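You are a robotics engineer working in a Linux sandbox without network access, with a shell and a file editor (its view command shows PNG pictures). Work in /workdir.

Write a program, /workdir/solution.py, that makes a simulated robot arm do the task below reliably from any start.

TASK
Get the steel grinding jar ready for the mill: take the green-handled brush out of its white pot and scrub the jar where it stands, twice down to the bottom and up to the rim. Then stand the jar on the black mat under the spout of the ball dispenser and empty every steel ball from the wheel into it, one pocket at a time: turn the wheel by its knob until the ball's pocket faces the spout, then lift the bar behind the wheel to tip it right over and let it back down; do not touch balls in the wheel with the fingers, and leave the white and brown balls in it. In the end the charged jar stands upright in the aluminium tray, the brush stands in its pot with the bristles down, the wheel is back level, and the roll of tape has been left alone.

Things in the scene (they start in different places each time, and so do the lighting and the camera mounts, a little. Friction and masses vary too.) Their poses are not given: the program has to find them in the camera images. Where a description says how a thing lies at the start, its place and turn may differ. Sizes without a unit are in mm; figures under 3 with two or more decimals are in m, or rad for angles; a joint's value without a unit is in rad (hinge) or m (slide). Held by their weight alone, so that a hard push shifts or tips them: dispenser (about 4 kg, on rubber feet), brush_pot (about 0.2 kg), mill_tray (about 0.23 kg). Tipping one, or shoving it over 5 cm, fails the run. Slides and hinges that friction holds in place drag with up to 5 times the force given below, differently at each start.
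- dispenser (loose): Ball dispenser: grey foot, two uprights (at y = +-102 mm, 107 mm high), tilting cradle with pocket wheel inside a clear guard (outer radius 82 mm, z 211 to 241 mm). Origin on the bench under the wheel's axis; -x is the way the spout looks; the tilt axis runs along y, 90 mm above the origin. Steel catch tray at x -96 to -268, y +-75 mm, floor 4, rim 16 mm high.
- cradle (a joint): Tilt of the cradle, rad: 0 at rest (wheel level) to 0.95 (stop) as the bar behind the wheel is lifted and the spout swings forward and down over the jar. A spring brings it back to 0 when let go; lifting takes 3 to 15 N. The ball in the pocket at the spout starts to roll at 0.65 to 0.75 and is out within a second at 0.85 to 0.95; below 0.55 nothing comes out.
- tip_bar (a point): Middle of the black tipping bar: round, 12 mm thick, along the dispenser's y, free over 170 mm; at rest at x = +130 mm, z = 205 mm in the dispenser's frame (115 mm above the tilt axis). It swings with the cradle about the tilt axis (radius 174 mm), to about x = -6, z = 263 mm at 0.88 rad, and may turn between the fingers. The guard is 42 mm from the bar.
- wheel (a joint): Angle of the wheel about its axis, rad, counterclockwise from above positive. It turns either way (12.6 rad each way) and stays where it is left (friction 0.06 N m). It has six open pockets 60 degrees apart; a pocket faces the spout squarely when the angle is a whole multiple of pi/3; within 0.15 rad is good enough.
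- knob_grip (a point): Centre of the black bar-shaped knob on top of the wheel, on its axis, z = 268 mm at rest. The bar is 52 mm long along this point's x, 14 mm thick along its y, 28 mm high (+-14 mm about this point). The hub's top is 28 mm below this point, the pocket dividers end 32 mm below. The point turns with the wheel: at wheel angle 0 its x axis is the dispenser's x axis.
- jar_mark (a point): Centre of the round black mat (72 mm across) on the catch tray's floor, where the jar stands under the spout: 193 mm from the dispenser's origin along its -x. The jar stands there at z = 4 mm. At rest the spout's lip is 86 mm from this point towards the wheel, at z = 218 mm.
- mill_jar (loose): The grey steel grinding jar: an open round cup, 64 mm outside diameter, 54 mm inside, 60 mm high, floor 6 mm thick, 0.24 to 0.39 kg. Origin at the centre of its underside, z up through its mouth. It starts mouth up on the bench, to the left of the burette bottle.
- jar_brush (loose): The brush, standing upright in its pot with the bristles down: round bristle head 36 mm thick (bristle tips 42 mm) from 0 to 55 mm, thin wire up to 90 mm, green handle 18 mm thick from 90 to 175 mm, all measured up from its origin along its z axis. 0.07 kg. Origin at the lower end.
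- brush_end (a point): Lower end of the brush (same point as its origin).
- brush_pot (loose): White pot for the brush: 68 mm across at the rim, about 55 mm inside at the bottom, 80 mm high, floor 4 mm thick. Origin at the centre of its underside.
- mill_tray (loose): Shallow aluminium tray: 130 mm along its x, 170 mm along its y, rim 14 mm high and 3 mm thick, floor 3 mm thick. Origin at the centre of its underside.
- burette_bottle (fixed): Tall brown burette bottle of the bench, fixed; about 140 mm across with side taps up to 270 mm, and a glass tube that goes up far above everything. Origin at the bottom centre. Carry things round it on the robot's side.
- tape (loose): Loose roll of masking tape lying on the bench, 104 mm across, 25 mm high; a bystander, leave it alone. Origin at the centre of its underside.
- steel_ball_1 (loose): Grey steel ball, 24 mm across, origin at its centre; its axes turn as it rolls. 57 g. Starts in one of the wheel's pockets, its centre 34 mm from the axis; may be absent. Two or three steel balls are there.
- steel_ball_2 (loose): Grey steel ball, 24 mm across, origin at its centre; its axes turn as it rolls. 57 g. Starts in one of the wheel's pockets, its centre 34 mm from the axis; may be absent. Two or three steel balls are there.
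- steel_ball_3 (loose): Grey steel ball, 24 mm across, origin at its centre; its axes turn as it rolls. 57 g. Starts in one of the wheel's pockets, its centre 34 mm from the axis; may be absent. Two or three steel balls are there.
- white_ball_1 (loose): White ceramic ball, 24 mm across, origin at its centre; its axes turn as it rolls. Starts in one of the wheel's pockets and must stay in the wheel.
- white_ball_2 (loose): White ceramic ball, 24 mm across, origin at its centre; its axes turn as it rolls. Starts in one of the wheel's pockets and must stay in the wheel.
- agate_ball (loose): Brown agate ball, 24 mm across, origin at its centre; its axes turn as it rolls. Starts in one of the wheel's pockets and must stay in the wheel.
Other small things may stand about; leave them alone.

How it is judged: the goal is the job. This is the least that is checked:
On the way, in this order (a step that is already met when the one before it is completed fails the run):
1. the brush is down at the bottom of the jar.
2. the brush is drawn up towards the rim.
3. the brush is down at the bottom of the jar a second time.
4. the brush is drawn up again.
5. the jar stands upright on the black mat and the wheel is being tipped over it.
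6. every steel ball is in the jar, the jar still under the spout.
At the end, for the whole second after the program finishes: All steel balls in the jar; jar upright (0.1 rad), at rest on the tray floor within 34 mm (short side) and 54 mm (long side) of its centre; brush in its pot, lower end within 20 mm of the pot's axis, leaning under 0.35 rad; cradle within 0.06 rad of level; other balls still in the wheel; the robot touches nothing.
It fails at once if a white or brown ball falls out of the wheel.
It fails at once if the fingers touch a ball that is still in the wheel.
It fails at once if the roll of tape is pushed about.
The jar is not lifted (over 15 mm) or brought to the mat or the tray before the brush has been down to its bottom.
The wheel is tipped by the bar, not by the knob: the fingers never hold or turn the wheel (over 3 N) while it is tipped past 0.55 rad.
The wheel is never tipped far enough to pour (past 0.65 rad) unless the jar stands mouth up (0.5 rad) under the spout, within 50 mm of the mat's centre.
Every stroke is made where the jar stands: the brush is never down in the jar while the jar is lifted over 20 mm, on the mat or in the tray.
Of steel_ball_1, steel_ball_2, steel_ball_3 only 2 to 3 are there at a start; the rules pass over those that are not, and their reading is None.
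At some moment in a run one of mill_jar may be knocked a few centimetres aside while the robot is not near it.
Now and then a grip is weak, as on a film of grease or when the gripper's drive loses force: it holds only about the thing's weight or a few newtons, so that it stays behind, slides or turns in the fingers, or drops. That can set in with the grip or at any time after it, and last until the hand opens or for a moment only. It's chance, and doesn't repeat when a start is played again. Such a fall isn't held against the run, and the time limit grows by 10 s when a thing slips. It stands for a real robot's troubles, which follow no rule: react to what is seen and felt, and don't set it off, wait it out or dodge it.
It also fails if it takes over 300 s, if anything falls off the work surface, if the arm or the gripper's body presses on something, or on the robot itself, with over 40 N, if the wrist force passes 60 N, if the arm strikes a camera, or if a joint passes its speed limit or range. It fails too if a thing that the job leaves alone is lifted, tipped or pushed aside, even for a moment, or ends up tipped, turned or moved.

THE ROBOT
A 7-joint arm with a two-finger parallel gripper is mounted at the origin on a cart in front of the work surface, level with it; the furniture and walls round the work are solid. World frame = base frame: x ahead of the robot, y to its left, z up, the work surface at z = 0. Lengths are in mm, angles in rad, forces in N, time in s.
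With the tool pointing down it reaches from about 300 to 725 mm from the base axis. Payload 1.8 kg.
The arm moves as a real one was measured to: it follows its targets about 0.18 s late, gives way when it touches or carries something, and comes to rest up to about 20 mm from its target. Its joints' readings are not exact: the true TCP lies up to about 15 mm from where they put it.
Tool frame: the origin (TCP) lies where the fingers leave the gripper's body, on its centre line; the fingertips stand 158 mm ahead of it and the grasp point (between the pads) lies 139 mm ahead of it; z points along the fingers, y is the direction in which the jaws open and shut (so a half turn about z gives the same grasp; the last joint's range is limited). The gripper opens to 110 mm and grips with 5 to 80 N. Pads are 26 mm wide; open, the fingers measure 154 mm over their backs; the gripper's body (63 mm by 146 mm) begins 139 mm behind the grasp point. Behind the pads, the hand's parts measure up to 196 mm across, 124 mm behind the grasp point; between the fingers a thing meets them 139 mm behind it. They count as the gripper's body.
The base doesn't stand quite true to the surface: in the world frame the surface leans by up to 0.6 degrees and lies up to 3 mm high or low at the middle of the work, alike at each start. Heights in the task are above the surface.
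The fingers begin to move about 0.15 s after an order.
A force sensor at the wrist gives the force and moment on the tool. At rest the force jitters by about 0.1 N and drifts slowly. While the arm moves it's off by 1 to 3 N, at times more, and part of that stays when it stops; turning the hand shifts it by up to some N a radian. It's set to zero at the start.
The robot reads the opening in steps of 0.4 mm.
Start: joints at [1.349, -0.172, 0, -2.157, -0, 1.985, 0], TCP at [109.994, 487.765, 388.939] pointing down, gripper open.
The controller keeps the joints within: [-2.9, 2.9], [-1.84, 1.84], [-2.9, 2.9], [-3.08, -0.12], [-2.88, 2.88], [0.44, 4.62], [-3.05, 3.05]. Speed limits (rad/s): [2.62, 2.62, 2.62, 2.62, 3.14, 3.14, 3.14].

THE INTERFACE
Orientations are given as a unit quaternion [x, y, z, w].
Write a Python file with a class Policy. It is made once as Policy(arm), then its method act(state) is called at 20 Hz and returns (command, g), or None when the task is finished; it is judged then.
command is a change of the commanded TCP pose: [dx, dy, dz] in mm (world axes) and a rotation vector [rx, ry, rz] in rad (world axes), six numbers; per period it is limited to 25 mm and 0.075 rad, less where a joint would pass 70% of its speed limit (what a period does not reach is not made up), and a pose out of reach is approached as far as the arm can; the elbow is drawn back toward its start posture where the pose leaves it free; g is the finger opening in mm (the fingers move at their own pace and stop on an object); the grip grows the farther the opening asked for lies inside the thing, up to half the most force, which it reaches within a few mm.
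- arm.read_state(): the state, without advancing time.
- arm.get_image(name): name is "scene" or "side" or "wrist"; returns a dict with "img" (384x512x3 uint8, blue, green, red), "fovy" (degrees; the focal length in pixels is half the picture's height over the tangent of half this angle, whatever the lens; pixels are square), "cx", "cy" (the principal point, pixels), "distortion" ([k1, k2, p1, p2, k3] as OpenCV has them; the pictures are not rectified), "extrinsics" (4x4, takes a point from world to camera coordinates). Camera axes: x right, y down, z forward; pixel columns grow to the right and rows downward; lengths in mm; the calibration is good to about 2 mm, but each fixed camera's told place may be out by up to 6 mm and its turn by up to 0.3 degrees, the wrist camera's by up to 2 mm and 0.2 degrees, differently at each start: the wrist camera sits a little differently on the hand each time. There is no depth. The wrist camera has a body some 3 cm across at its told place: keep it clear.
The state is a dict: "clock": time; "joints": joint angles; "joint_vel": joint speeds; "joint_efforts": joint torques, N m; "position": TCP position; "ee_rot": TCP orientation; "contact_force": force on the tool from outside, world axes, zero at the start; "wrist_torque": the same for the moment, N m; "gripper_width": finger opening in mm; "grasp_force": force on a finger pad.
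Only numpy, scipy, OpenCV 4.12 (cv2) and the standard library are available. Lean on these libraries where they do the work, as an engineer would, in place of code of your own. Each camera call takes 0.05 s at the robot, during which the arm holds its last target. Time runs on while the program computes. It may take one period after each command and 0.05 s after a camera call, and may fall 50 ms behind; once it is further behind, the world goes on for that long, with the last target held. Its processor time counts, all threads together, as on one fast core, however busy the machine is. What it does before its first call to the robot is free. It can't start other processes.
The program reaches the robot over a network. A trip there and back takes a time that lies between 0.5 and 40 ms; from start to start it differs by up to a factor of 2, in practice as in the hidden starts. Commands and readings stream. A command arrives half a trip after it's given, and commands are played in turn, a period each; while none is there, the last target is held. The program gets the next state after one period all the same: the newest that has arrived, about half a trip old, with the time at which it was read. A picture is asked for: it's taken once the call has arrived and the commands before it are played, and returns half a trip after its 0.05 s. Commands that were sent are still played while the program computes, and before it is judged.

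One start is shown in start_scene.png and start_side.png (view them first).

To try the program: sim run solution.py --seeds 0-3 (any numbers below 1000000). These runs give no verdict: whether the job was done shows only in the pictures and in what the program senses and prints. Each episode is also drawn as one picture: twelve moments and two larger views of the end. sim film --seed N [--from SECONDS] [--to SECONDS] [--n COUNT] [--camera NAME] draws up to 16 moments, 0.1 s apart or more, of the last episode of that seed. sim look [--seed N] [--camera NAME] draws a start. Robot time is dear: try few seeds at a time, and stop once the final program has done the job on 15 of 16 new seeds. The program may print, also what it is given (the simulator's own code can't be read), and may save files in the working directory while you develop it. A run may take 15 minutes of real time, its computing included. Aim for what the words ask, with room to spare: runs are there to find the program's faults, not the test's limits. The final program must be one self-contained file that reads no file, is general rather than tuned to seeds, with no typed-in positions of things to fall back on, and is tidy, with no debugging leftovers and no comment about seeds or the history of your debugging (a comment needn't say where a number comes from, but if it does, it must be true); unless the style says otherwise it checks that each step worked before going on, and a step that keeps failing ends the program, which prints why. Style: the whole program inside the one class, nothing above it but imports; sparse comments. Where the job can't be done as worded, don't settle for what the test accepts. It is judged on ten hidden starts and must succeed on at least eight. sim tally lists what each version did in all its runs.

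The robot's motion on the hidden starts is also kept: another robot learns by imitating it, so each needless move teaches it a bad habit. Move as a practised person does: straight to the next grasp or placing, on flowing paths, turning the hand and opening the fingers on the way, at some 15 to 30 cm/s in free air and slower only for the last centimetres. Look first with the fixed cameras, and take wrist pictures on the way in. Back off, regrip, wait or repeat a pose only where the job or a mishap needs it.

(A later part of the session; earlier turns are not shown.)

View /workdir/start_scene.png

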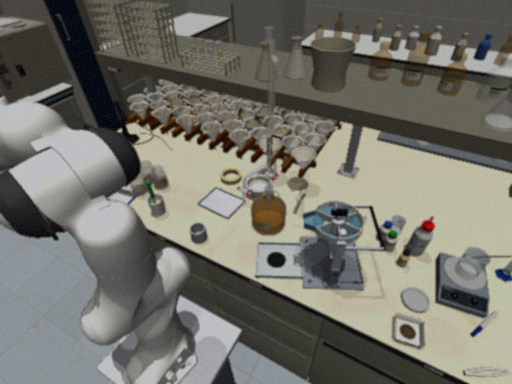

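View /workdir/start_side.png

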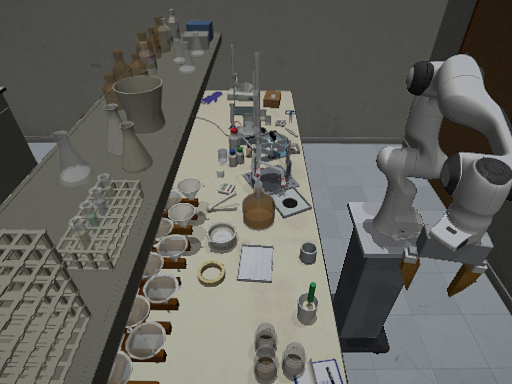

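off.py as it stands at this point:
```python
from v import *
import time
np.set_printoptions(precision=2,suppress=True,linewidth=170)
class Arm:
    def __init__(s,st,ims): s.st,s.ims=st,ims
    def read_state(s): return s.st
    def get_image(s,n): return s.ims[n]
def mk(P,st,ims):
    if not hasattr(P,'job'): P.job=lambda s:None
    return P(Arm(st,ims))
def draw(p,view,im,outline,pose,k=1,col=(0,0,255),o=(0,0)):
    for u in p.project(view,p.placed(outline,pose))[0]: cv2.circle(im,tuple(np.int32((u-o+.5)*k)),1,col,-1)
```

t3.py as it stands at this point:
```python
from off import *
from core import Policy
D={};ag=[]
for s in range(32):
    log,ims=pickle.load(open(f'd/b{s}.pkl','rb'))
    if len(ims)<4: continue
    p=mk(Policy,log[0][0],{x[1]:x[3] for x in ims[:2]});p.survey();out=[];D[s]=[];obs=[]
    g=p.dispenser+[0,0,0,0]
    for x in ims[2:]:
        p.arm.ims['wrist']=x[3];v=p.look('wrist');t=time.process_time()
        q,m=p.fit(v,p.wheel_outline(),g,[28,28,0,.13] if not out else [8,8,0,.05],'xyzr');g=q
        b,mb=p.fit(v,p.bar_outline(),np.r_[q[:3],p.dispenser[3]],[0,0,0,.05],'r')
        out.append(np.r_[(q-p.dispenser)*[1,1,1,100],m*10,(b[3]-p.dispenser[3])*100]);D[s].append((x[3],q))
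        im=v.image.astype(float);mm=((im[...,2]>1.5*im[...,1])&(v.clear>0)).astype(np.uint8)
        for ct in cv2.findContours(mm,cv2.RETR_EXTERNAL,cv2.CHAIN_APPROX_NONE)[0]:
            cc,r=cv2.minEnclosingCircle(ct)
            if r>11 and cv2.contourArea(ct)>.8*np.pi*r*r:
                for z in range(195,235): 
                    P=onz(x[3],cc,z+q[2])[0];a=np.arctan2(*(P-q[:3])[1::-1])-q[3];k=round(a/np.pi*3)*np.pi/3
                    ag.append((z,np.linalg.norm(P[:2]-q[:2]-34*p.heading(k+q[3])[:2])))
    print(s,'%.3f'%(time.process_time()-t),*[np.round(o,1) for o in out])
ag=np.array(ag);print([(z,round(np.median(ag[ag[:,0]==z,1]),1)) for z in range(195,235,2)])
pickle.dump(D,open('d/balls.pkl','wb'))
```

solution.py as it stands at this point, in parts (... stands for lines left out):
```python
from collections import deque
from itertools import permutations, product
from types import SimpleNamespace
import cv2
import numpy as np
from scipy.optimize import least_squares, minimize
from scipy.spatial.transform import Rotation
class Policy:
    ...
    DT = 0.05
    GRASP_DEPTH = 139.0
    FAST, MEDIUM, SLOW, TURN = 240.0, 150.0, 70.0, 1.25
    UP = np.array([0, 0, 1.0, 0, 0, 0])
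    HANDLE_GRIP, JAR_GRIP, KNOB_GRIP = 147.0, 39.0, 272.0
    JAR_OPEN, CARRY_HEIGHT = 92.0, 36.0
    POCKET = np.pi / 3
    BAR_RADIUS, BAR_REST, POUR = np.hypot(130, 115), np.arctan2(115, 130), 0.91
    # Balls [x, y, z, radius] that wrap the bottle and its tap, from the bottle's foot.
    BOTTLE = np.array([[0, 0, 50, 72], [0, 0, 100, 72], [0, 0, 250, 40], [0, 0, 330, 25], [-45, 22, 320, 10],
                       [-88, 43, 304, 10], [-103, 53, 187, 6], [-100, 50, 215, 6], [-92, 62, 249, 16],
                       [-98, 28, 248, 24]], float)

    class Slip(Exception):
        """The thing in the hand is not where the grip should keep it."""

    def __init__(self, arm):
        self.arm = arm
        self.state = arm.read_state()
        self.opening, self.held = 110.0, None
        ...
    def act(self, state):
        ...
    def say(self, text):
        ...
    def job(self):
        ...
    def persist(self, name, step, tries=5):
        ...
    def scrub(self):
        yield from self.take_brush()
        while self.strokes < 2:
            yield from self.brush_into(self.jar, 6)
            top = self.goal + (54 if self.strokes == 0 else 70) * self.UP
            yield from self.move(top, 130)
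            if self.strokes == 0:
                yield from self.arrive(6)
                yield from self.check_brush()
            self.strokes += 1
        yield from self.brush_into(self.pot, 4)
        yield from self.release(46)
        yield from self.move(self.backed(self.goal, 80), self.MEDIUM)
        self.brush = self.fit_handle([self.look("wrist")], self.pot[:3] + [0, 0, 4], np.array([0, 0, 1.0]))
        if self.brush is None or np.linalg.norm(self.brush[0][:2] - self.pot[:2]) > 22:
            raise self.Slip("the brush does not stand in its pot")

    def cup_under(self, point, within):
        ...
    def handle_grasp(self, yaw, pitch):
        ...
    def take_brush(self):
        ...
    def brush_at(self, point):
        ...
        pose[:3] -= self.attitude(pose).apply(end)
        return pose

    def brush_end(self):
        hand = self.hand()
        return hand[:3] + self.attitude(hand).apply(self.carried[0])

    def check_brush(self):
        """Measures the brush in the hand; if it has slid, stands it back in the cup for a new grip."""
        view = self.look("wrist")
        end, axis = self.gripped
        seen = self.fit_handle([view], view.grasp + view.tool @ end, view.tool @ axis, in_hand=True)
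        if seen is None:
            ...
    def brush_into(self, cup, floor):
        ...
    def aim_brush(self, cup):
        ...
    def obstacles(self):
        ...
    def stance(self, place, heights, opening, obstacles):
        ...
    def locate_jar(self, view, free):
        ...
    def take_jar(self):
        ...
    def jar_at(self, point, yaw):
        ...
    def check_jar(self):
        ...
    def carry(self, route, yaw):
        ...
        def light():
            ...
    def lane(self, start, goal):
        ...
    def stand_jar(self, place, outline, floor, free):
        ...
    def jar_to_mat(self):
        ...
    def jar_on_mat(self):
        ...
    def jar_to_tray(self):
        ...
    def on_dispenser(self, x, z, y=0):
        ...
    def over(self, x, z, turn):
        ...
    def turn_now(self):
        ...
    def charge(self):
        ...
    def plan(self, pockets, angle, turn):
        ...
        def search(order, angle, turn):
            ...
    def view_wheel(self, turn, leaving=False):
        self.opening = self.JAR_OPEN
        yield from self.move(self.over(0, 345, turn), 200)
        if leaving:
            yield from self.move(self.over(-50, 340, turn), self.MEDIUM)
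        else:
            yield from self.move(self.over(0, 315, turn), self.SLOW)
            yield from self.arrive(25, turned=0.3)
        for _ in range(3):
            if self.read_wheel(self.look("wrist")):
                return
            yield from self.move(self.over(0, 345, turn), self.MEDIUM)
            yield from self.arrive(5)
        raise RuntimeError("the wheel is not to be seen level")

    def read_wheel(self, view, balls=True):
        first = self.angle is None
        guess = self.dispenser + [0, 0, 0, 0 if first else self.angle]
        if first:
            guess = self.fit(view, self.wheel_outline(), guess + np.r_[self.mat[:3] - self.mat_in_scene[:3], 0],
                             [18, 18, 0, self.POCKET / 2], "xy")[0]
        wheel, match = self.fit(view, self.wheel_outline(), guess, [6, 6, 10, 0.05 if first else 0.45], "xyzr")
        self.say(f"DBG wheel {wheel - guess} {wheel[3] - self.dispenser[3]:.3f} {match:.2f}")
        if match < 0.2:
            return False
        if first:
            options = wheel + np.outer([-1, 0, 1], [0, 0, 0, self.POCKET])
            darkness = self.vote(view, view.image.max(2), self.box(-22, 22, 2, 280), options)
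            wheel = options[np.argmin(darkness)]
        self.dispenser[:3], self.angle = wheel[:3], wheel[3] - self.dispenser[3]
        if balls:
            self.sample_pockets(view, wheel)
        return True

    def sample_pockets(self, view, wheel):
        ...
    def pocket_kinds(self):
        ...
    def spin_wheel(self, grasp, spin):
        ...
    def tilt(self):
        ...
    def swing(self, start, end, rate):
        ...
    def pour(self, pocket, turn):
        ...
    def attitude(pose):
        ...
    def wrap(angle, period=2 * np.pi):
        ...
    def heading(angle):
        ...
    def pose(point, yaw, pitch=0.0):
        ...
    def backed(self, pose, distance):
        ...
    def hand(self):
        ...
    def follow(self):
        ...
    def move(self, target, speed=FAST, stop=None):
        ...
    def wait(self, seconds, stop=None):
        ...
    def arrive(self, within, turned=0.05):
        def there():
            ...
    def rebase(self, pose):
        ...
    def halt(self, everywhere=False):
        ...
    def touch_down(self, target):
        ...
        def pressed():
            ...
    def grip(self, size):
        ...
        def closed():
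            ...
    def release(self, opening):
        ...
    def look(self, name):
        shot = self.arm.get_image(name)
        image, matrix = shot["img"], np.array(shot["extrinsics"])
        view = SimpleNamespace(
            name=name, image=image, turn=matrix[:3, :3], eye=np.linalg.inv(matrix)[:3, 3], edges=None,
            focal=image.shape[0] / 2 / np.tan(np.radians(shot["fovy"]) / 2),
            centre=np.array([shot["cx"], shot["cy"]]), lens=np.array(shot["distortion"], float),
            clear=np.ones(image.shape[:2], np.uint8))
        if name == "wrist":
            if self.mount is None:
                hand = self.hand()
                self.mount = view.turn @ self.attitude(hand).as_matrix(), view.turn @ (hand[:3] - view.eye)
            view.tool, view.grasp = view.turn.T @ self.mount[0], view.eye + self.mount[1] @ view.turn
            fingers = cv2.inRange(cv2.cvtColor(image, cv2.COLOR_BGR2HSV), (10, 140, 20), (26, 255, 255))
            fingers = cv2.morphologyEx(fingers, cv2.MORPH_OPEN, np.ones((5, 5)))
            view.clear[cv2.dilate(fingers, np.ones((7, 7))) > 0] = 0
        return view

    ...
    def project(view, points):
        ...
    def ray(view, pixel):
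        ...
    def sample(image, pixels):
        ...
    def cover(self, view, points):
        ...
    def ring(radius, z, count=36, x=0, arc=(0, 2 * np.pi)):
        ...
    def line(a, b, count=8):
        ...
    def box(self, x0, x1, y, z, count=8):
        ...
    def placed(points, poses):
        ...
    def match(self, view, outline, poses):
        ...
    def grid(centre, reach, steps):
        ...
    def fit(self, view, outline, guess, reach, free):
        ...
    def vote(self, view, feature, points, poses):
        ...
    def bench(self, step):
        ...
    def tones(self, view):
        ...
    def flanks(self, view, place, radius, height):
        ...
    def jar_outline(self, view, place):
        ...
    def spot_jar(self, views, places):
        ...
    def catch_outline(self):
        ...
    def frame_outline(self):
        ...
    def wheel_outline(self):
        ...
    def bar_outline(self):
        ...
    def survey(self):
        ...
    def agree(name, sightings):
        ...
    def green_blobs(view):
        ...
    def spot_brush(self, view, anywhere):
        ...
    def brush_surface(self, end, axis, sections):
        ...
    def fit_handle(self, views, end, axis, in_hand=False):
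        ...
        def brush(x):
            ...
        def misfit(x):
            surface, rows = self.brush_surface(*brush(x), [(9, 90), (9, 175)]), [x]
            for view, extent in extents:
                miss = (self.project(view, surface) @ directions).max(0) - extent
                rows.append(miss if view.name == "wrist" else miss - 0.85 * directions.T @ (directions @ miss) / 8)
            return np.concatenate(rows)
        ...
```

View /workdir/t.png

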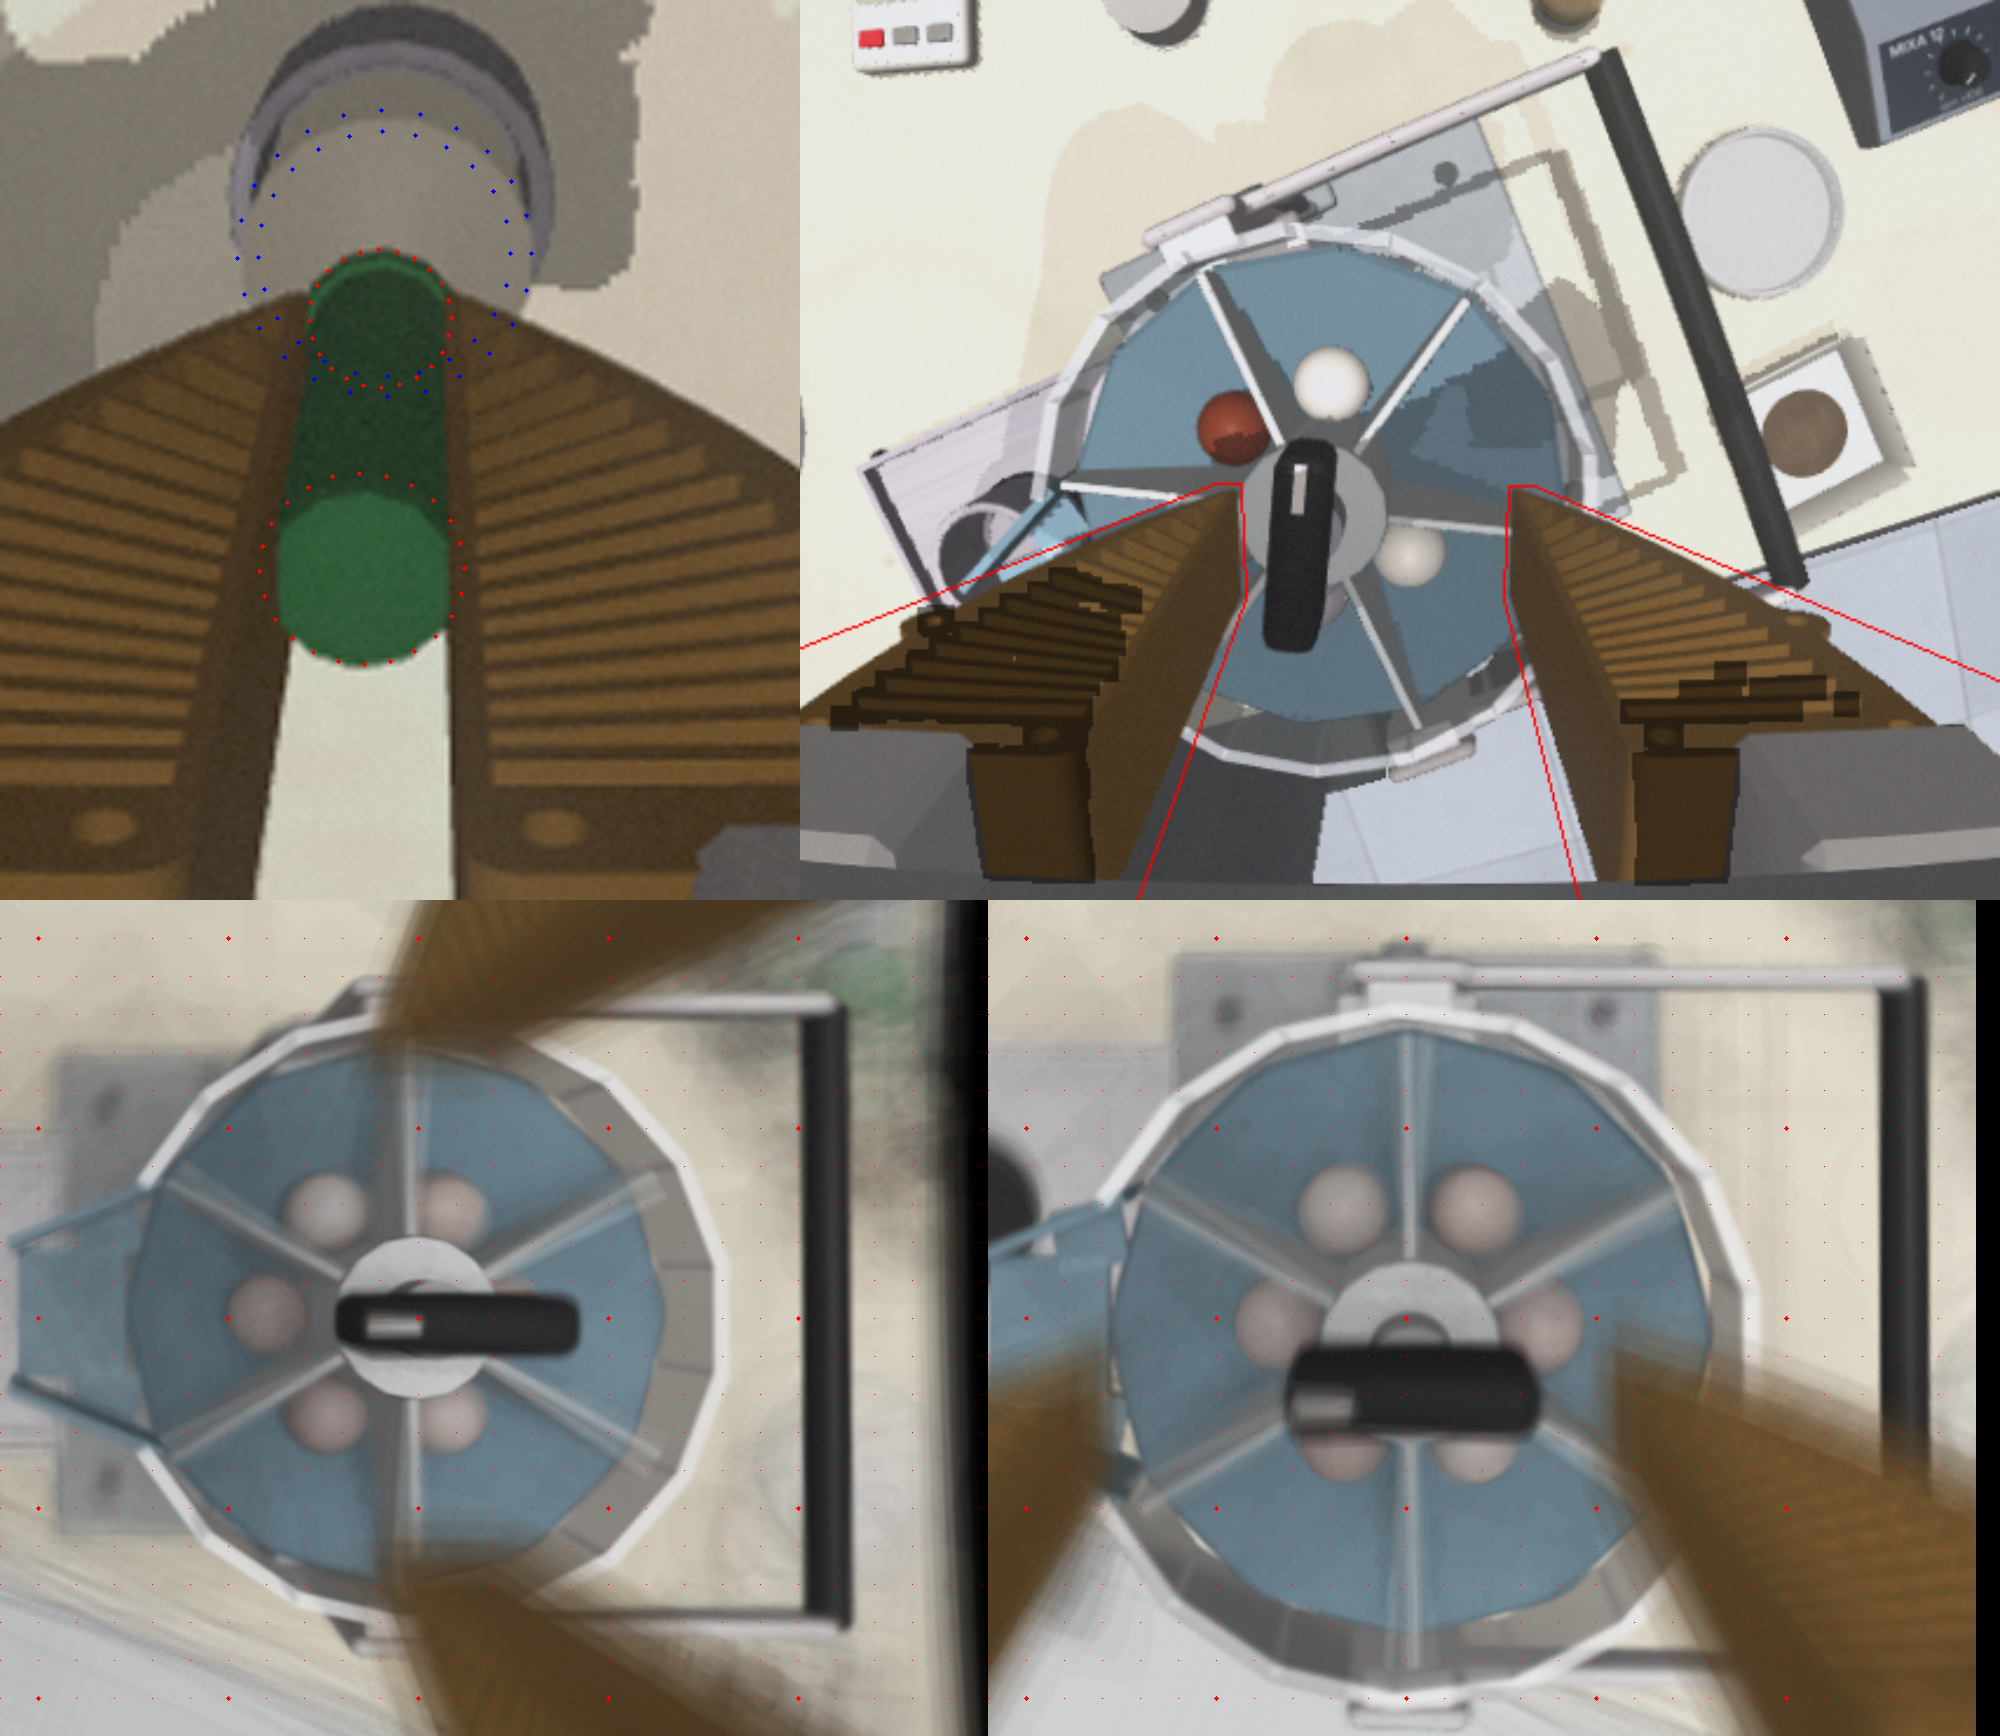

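```bash
cd /workdir; cat > ed.py <<'E'
import re
class Ed:
    def __init__(s,f='solution.py'): s.f=f;s.t=open(f).read()
    def r(s,a,b):
        assert s.t.count(a)==1,(s.t.count(a),a);s.t=s.t.replace(a,b)
    def fn(s,name,new):
        m=re.search(r'(?m)^(    @staticmethod\n)?    def %s\(.*\n(?:(?:        .*)?\n)*'%name,s.t);assert m,name
        s.t=s.t[:m.start()]+(new.strip('\n')+'\n\n' if new else '')+s.t[m.end():]
    def w(s): open(s.f,'w').write(s.t.rstrip('\n')+'\n')
E
python3 - <<'E'
from ed import Ed
e=Ed()
e.r('''            fingers = cv2.inRange(cv2.cvtColor(image, cv2.COLOR_BGR2HSV), (10, 140, 20), (26, 255, 255))
            fingers = cv2.morphologyEx(fingers, cv2.MORPH_OPEN, np.ones((5, 5)))
            view.clear[cv2.dilate(fingers, np.ones((7, 7))) > 0] = 0
''','''            finger = self.FINGER + [0, self.state["gripper_width"] / 2, 0]
            for side in (-1, 1):
                self.cover(view, view.grasp + finger * [1, side, 1] @ view.tool.T)
''')
e.r('''    class Slip(''','''    # Corners of a finger, from the middle of its pad.
    FINGER = np.array([[15, -2, 21], [-15, -2, 21], [15, 5, 21], [15, -2, -90], [-20, -2, -90], [16, 40, -75],
                       [16, 60, -110], [-20, 60, -110]], float)

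    class Slip(''')
e.fn('wheel_outline','''
    def spoke_outline(self):
        parts = [self.ring(21, 240, 12)]
        for angle in (np.arange(6) + 0.5) * self.POCKET:
            along, across = self.heading(angle), self.heading(angle + np.pi / 2)
            parts += [self.line(22 * along + s * across + [0, 0, 236], 76 * along + s * across + [0, 0, 236], 7)
                      for s in (-1.5, 1.5)]
        return np.vstack(parts)

    def cradle_outline(self):
        parts = [self.bar_outline()]
        for radius in (78.5, 82.5):
            corners = [radius * self.heading(angle) + [0, 0, 241] for angle in np.linspace(-2.69, 2.69, 16)]
            parts += [self.line(a, b, 3) for a, b in zip(corners, corners[1:])]
        return np.vstack(parts)
''')
e.fn('read_wheel','''
    def read_wheel(self, view):
        """Updates the dispenser's place, the wheel's angle and what is known of the pockets."""
        spokes, cradle = self.spoke_outline(), self.cradle_outline()
        first = self.angle is None
        guess = self.dispenser + (np.r_[self.mat[:3] - self.mat_in_scene[:3], 0] if first else 0)
        place = self.fit(view, cradle, guess, [20, 20, 10, 0] if first else [6, 6, 5, 0], "xyz")[0]
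        turns = place + np.outer(np.arange(-0.52, 0.52, 0.01) + (self.angle or 0), [0, 0, 0, 1])
        wheel = self.fit(view, spokes, turns[np.argmax(self.match(view, spokes, turns))], [3, 3, 0, 0], "xyr")[0]
        angle = wheel[3] - place[3]
        turned = np.hstack([self.placed(spokes[:, i:i + 3], [0, 0, 0, angle])[0] for i in (0, 3)])
        place, match = self.fit(view, np.vstack([turned, cradle]), np.r_[wheel[:3], place[3]], [2, 2, 5, 0], "xyz")
        self.say(f"DBG wheel {place - guess} {angle:.3f} {match:.2f}")
        if match < 0.2:
            return False
        options = place + np.outer(angle + np.array([-1, 0, 1]) * self.POCKET, [0, 0, 0, 1])
        knob = np.argmin(self.vote(view, view.image.max(2), self.box(-22, 22, 2, 280), options))
        wheel = options[knob if first else 1]
        self.dispenser, self.angle = place, wheel[3] - place[3]
        self.sample_pockets(view, wheel)
        return True
''')
e.r("[(9, 90), (9, 175)]), [x]","[(9, 90), (8, 175)]), [x]")
e.w()
E
cat > t3.py <<'E'
from off import *
from solution import Policy
for s in range(32):
    log,ims=pickle.load(open(f'd/b{s}.pkl','rb'))
    if len(ims)<4: continue
    p=mk(Policy,log[0][0],{'wrist':L(0)[1]['wrist'],**{x[1]:x[3] for x in ims[:2]}});p.survey();d0=p.dispenser.copy();p.say=lambda t:o.append(t);o=[]
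    p.angle, p.steel_tone, p.pours = None, None, np.zeros(6, int);p.colours = [[] for _ in range(6)];p.mat+=[0,-10,4,0]
    r=[]
    for x in ims[3:]:
        p.arm.ims['wrist']=x[3];p.state=x[2];t=time.process_time();p.read_wheel(p.look('wrist'));t=time.process_time()-t
        r+=[np.round((p.dispenser-d0)[:3],1),o[-1][-11:],''.join(k[0] for k in p.pocket_kinds())]
    print(s,'%.3f'%t,*r)
log,ims=pickle.load(open('d/c4.pkl','rb'))
p=mk(Policy,log[0][0],{x[1]:x[3] for x in ims[:3]});p.survey()
for x in ims:
    if x[0]=='check_brush':
        p.arm.ims['wrist']=x[3];p.state=x[2];v=p.look('wrist');e,ax=p.fit_handle([v],v.grasp+v.tool@[1,0,148],v.tool@[0,0,-1],True);print((e-v.grasp)@v.tool,ax@v.tool)
E
python3 t3.py
```

```text
0 0.029 [  1.3 -11.6  10.3]  0.056 0.52 swsusa [  1.5 -11.1   9.3]  0.055 0.44 swswsa [  1.5 -10.9   9.1]  0.053 0.54 swswsa
1 0.029 [ -2.7 -14.9   8.4] -0.012 0.62 sssuww [ -2.6 -12.5   7.9] -0.012 0.48 sssaww [ -2.1 -11.8   7.7] -0.014 0.57 sssaww
2 0.030 [  4.4 -19.    8.2]  0.018 0.63 wsausw [  3.9 -18.    7.7]  0.009 0.51 wsassw [  3.9 -17.8   8.5]  0.011 0.59 wsassw
3 0.031 [ -2.7 -11.8   9.9] -0.065 0.56 sewuas [ -1.6 -10.8   8.8] -0.064 0.44 sewwas [ -1.2 -11.    8.6] -0.066 0.54 sewwas
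4 0.029 [ -1.5 -12.6   9.4]  0.006 0.57 wasuwe [  0.2 -12.7   6.4]  0.004 0.47 wasswe [  0.9 -13.3   7.4]  0.004 0.56 wasswe
5 0.030 [ -3.7 -10.5   9. ] -0.070 0.62 sssuww [ -1.1 -10.5   7.6] -0.069 0.51 sssaww [ -0.3 -11.9   7.6] -0.072 0.60 sssaww
6 0.028 [ -6.2 -13.8  11. ]  0.064 0.60 swsuaw [ -5.4 -13.4   9.9]  0.062 0.46 swssaw [ -5.1 -13.8   9.7]  0.063 0.55 swssaw
7 0.027 [  4.  -13.9   8. ] -0.023 0.58 aswuss [  4.6 -12.5   8. ] -0.023 0.48 aswwss [  5.2 -12.7   8.1] -0.024 0.58 aswwss
8 0.029 [ -8.3 -13.4   8.2]  0.042 0.61 aswusw [ -8.  -11.4   8.5]  0.037 0.50 aswssw [ -7.7 -11.6   8. ]  0.041 0.56 aswssw
9 0.030 [ -0.1 -15.4   9.5]  0.030 0.60 sawusw [  1.2 -15.4   8.6]  0.025 0.48 sawssw [  1.6 -15.9   8.5]  0.026 0.57 sawssw
10 0.029 [ -8.7 -17.6   8. ]  0.005 0.62 swsuas [ -8.  -15.4   7.3]  0.004 0.49 swswas [ -7.3 -14.8   7.4]  0.001 0.56 swswas
11 0.030 [  9.8 -10.9   8.1] -0.044 0.61 esausw [  8.5 -10.3   7. ] -0.057 0.50 esawsw [  8.2 -10.2   7.1] -0.049 0.61 esawsw
13 0.032 [ -0.1 -12.1   9.4] -0.068 0.59 wasuws [  1.2 -12.6   8.9] -0.070 0.48 wassws [  1.3 -13.4   8.8] -0.071 0.57 wassws
14 0.030 [ -2.5 -18.2   9.7]  0.023 0.60 sewuwa [ -2.1 -17.9   8.6]  0.020 0.50 sewswa [ -1.8 -17.9   8.4]  0.021 0.56 sewswa
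15 0.033 [ -0.  -11.6   9.5]  0.015 0.58 sweuaw [ 0.7 -7.7  9. ]  0.000 0.47 swesaw [ 2.2 -7.3  9.4]  0.012 0.58 swesaw
16 0.030 [ -1.2 -15.7   9.9]  0.021 0.57 awwuss [ -1.4 -14.6   8.9]  0.023 0.46 awwsss [ -1.  -14.3   9.2]  0.022 0.55 awwsss
17 0.033 [ -5.2 -14.2  11.2] -0.043 0.61 swsuws [ -2.7 -13.8   9.8] -0.045 0.47 swsaws [ -1.8 -14.5   9.9] -0.046 0.59 swsaws
18 0.030 [  1.1 -10.8  10.3]  0.086 0.57 wssusa [  1.  -10.2   9.4]  0.081 0.43 wsswsa [  1. -10.   9.]  0.084 0.54 wsswsa
19 0.029 [  6.1 -15.5   8.6] -0.020 0.59 awsuwe [  7.2 -12.9   7.7] -0.033 0.50 awsswe [  8.2 -13.1   7.8] -0.022 0.59 awsswe
20 0.030 [-4.4 -8.5  9.3] -0.027 0.60 wesuaw [-3.5 -7.3  8.8] -0.027 0.47 wessaw [-3.2 -7.6  8.6] -0.030 0.58 wessaw
21 0.030 [-10.  -13.1  10.7]  0.004 0.64 ssausw [ -8.5 -13.2   8.7]  0.005 0.47 ssawsw [ -7.6 -14.1   9.4]  0.003 0.57 ssawsw
22 0.029 [ 11.  -11.4   6.9]  0.014 0.60 easusw [ 11.8 -10.8   6.7]  0.014 0.51 easwsw [ 11.9 -11.1   7.1]  0.014 0.59 easwsw
23 0.029 [  2.4 -10.8  11. ]  0.029 0.59 wasusw [  2.5 -10.3   9.9]  0.025 0.48 wasssw [  2.8 -10.4  10.3]  0.025 0.58 wasssw
24 0.030 [  1.6 -13.    7.9]  0.002 0.61 wsausw [  4.9 -10.3   7.1]  0.002 0.47 wsassw [  6.5 -10.9   7.2]  0.001 0.59 wsassw
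25 0.029 [ 5.8 -6.1  8.7] -0.063 0.64 waeuws [ 6.4 -4.   7.6] -0.063 0.52 waesws [ 7.3 -3.8  7.5] -0.068 0.63 waesws
26 0.031 [  5.4 -22.9   8.4]  0.030 0.58 wawues [  4.1 -19.9   8.2]  0.014 0.48 wawses [  4.7 -19.4   8.4]  0.029 0.57 wawses
27 0.032 [  0.6 -16.5   9.2]  0.058 0.63 wswuas [  1.8 -17.7   7.3]  0.057 0.48 wswsas [  1.8 -18.5   7.9]  0.056 0.56 wswsas
28 0.032 [  3.7 -15.8   7.4] -0.069 0.62 eswuws [  6.2 -14.9   6.3] -0.071 0.50 eswaws [  7.4 -15.7   7. ] -0.071 0.59 eswaws
29 0.028 [-6.5 -7.6  9.2] -0.045 0.62 sswuwe [-7.2 -5.8  8. ] -0.059 0.50 sswawe [-7.  -5.9  7.9] -0.048 0.59 sswawe
30 0.031 [ -9.5 -16.4   6.7]  0.014 0.64 awsuss [ -9.6 -14.1   6.6]  0.001 0.48 awswss [ -9.  -14.1   6.8]  0.011 0.57 awswss
31 0.031 [ -2.9 -10.5   9.1]  0.006 0.64 sswuwa [ -1.2 -11.8   8.3]  0.005 0.47 sswewa [ -0.9 -12.7   9.4]  0.002 0.54 sswewa
[  1.99  -1.27 143.89] [-0.01  0.01 -1.  ]
[  2.19  -1.29 144.  ] [-0.01  0.01 -1.  ]
[  2.28  -1.36 143.98] [-0.01  0.01 -1.  ]
[  2.3   -1.32 144.09] [-0.01  0.01 -1.  ]
[  2.28  -1.34 144.07] [-0.01  0.01 -1.  ]
```

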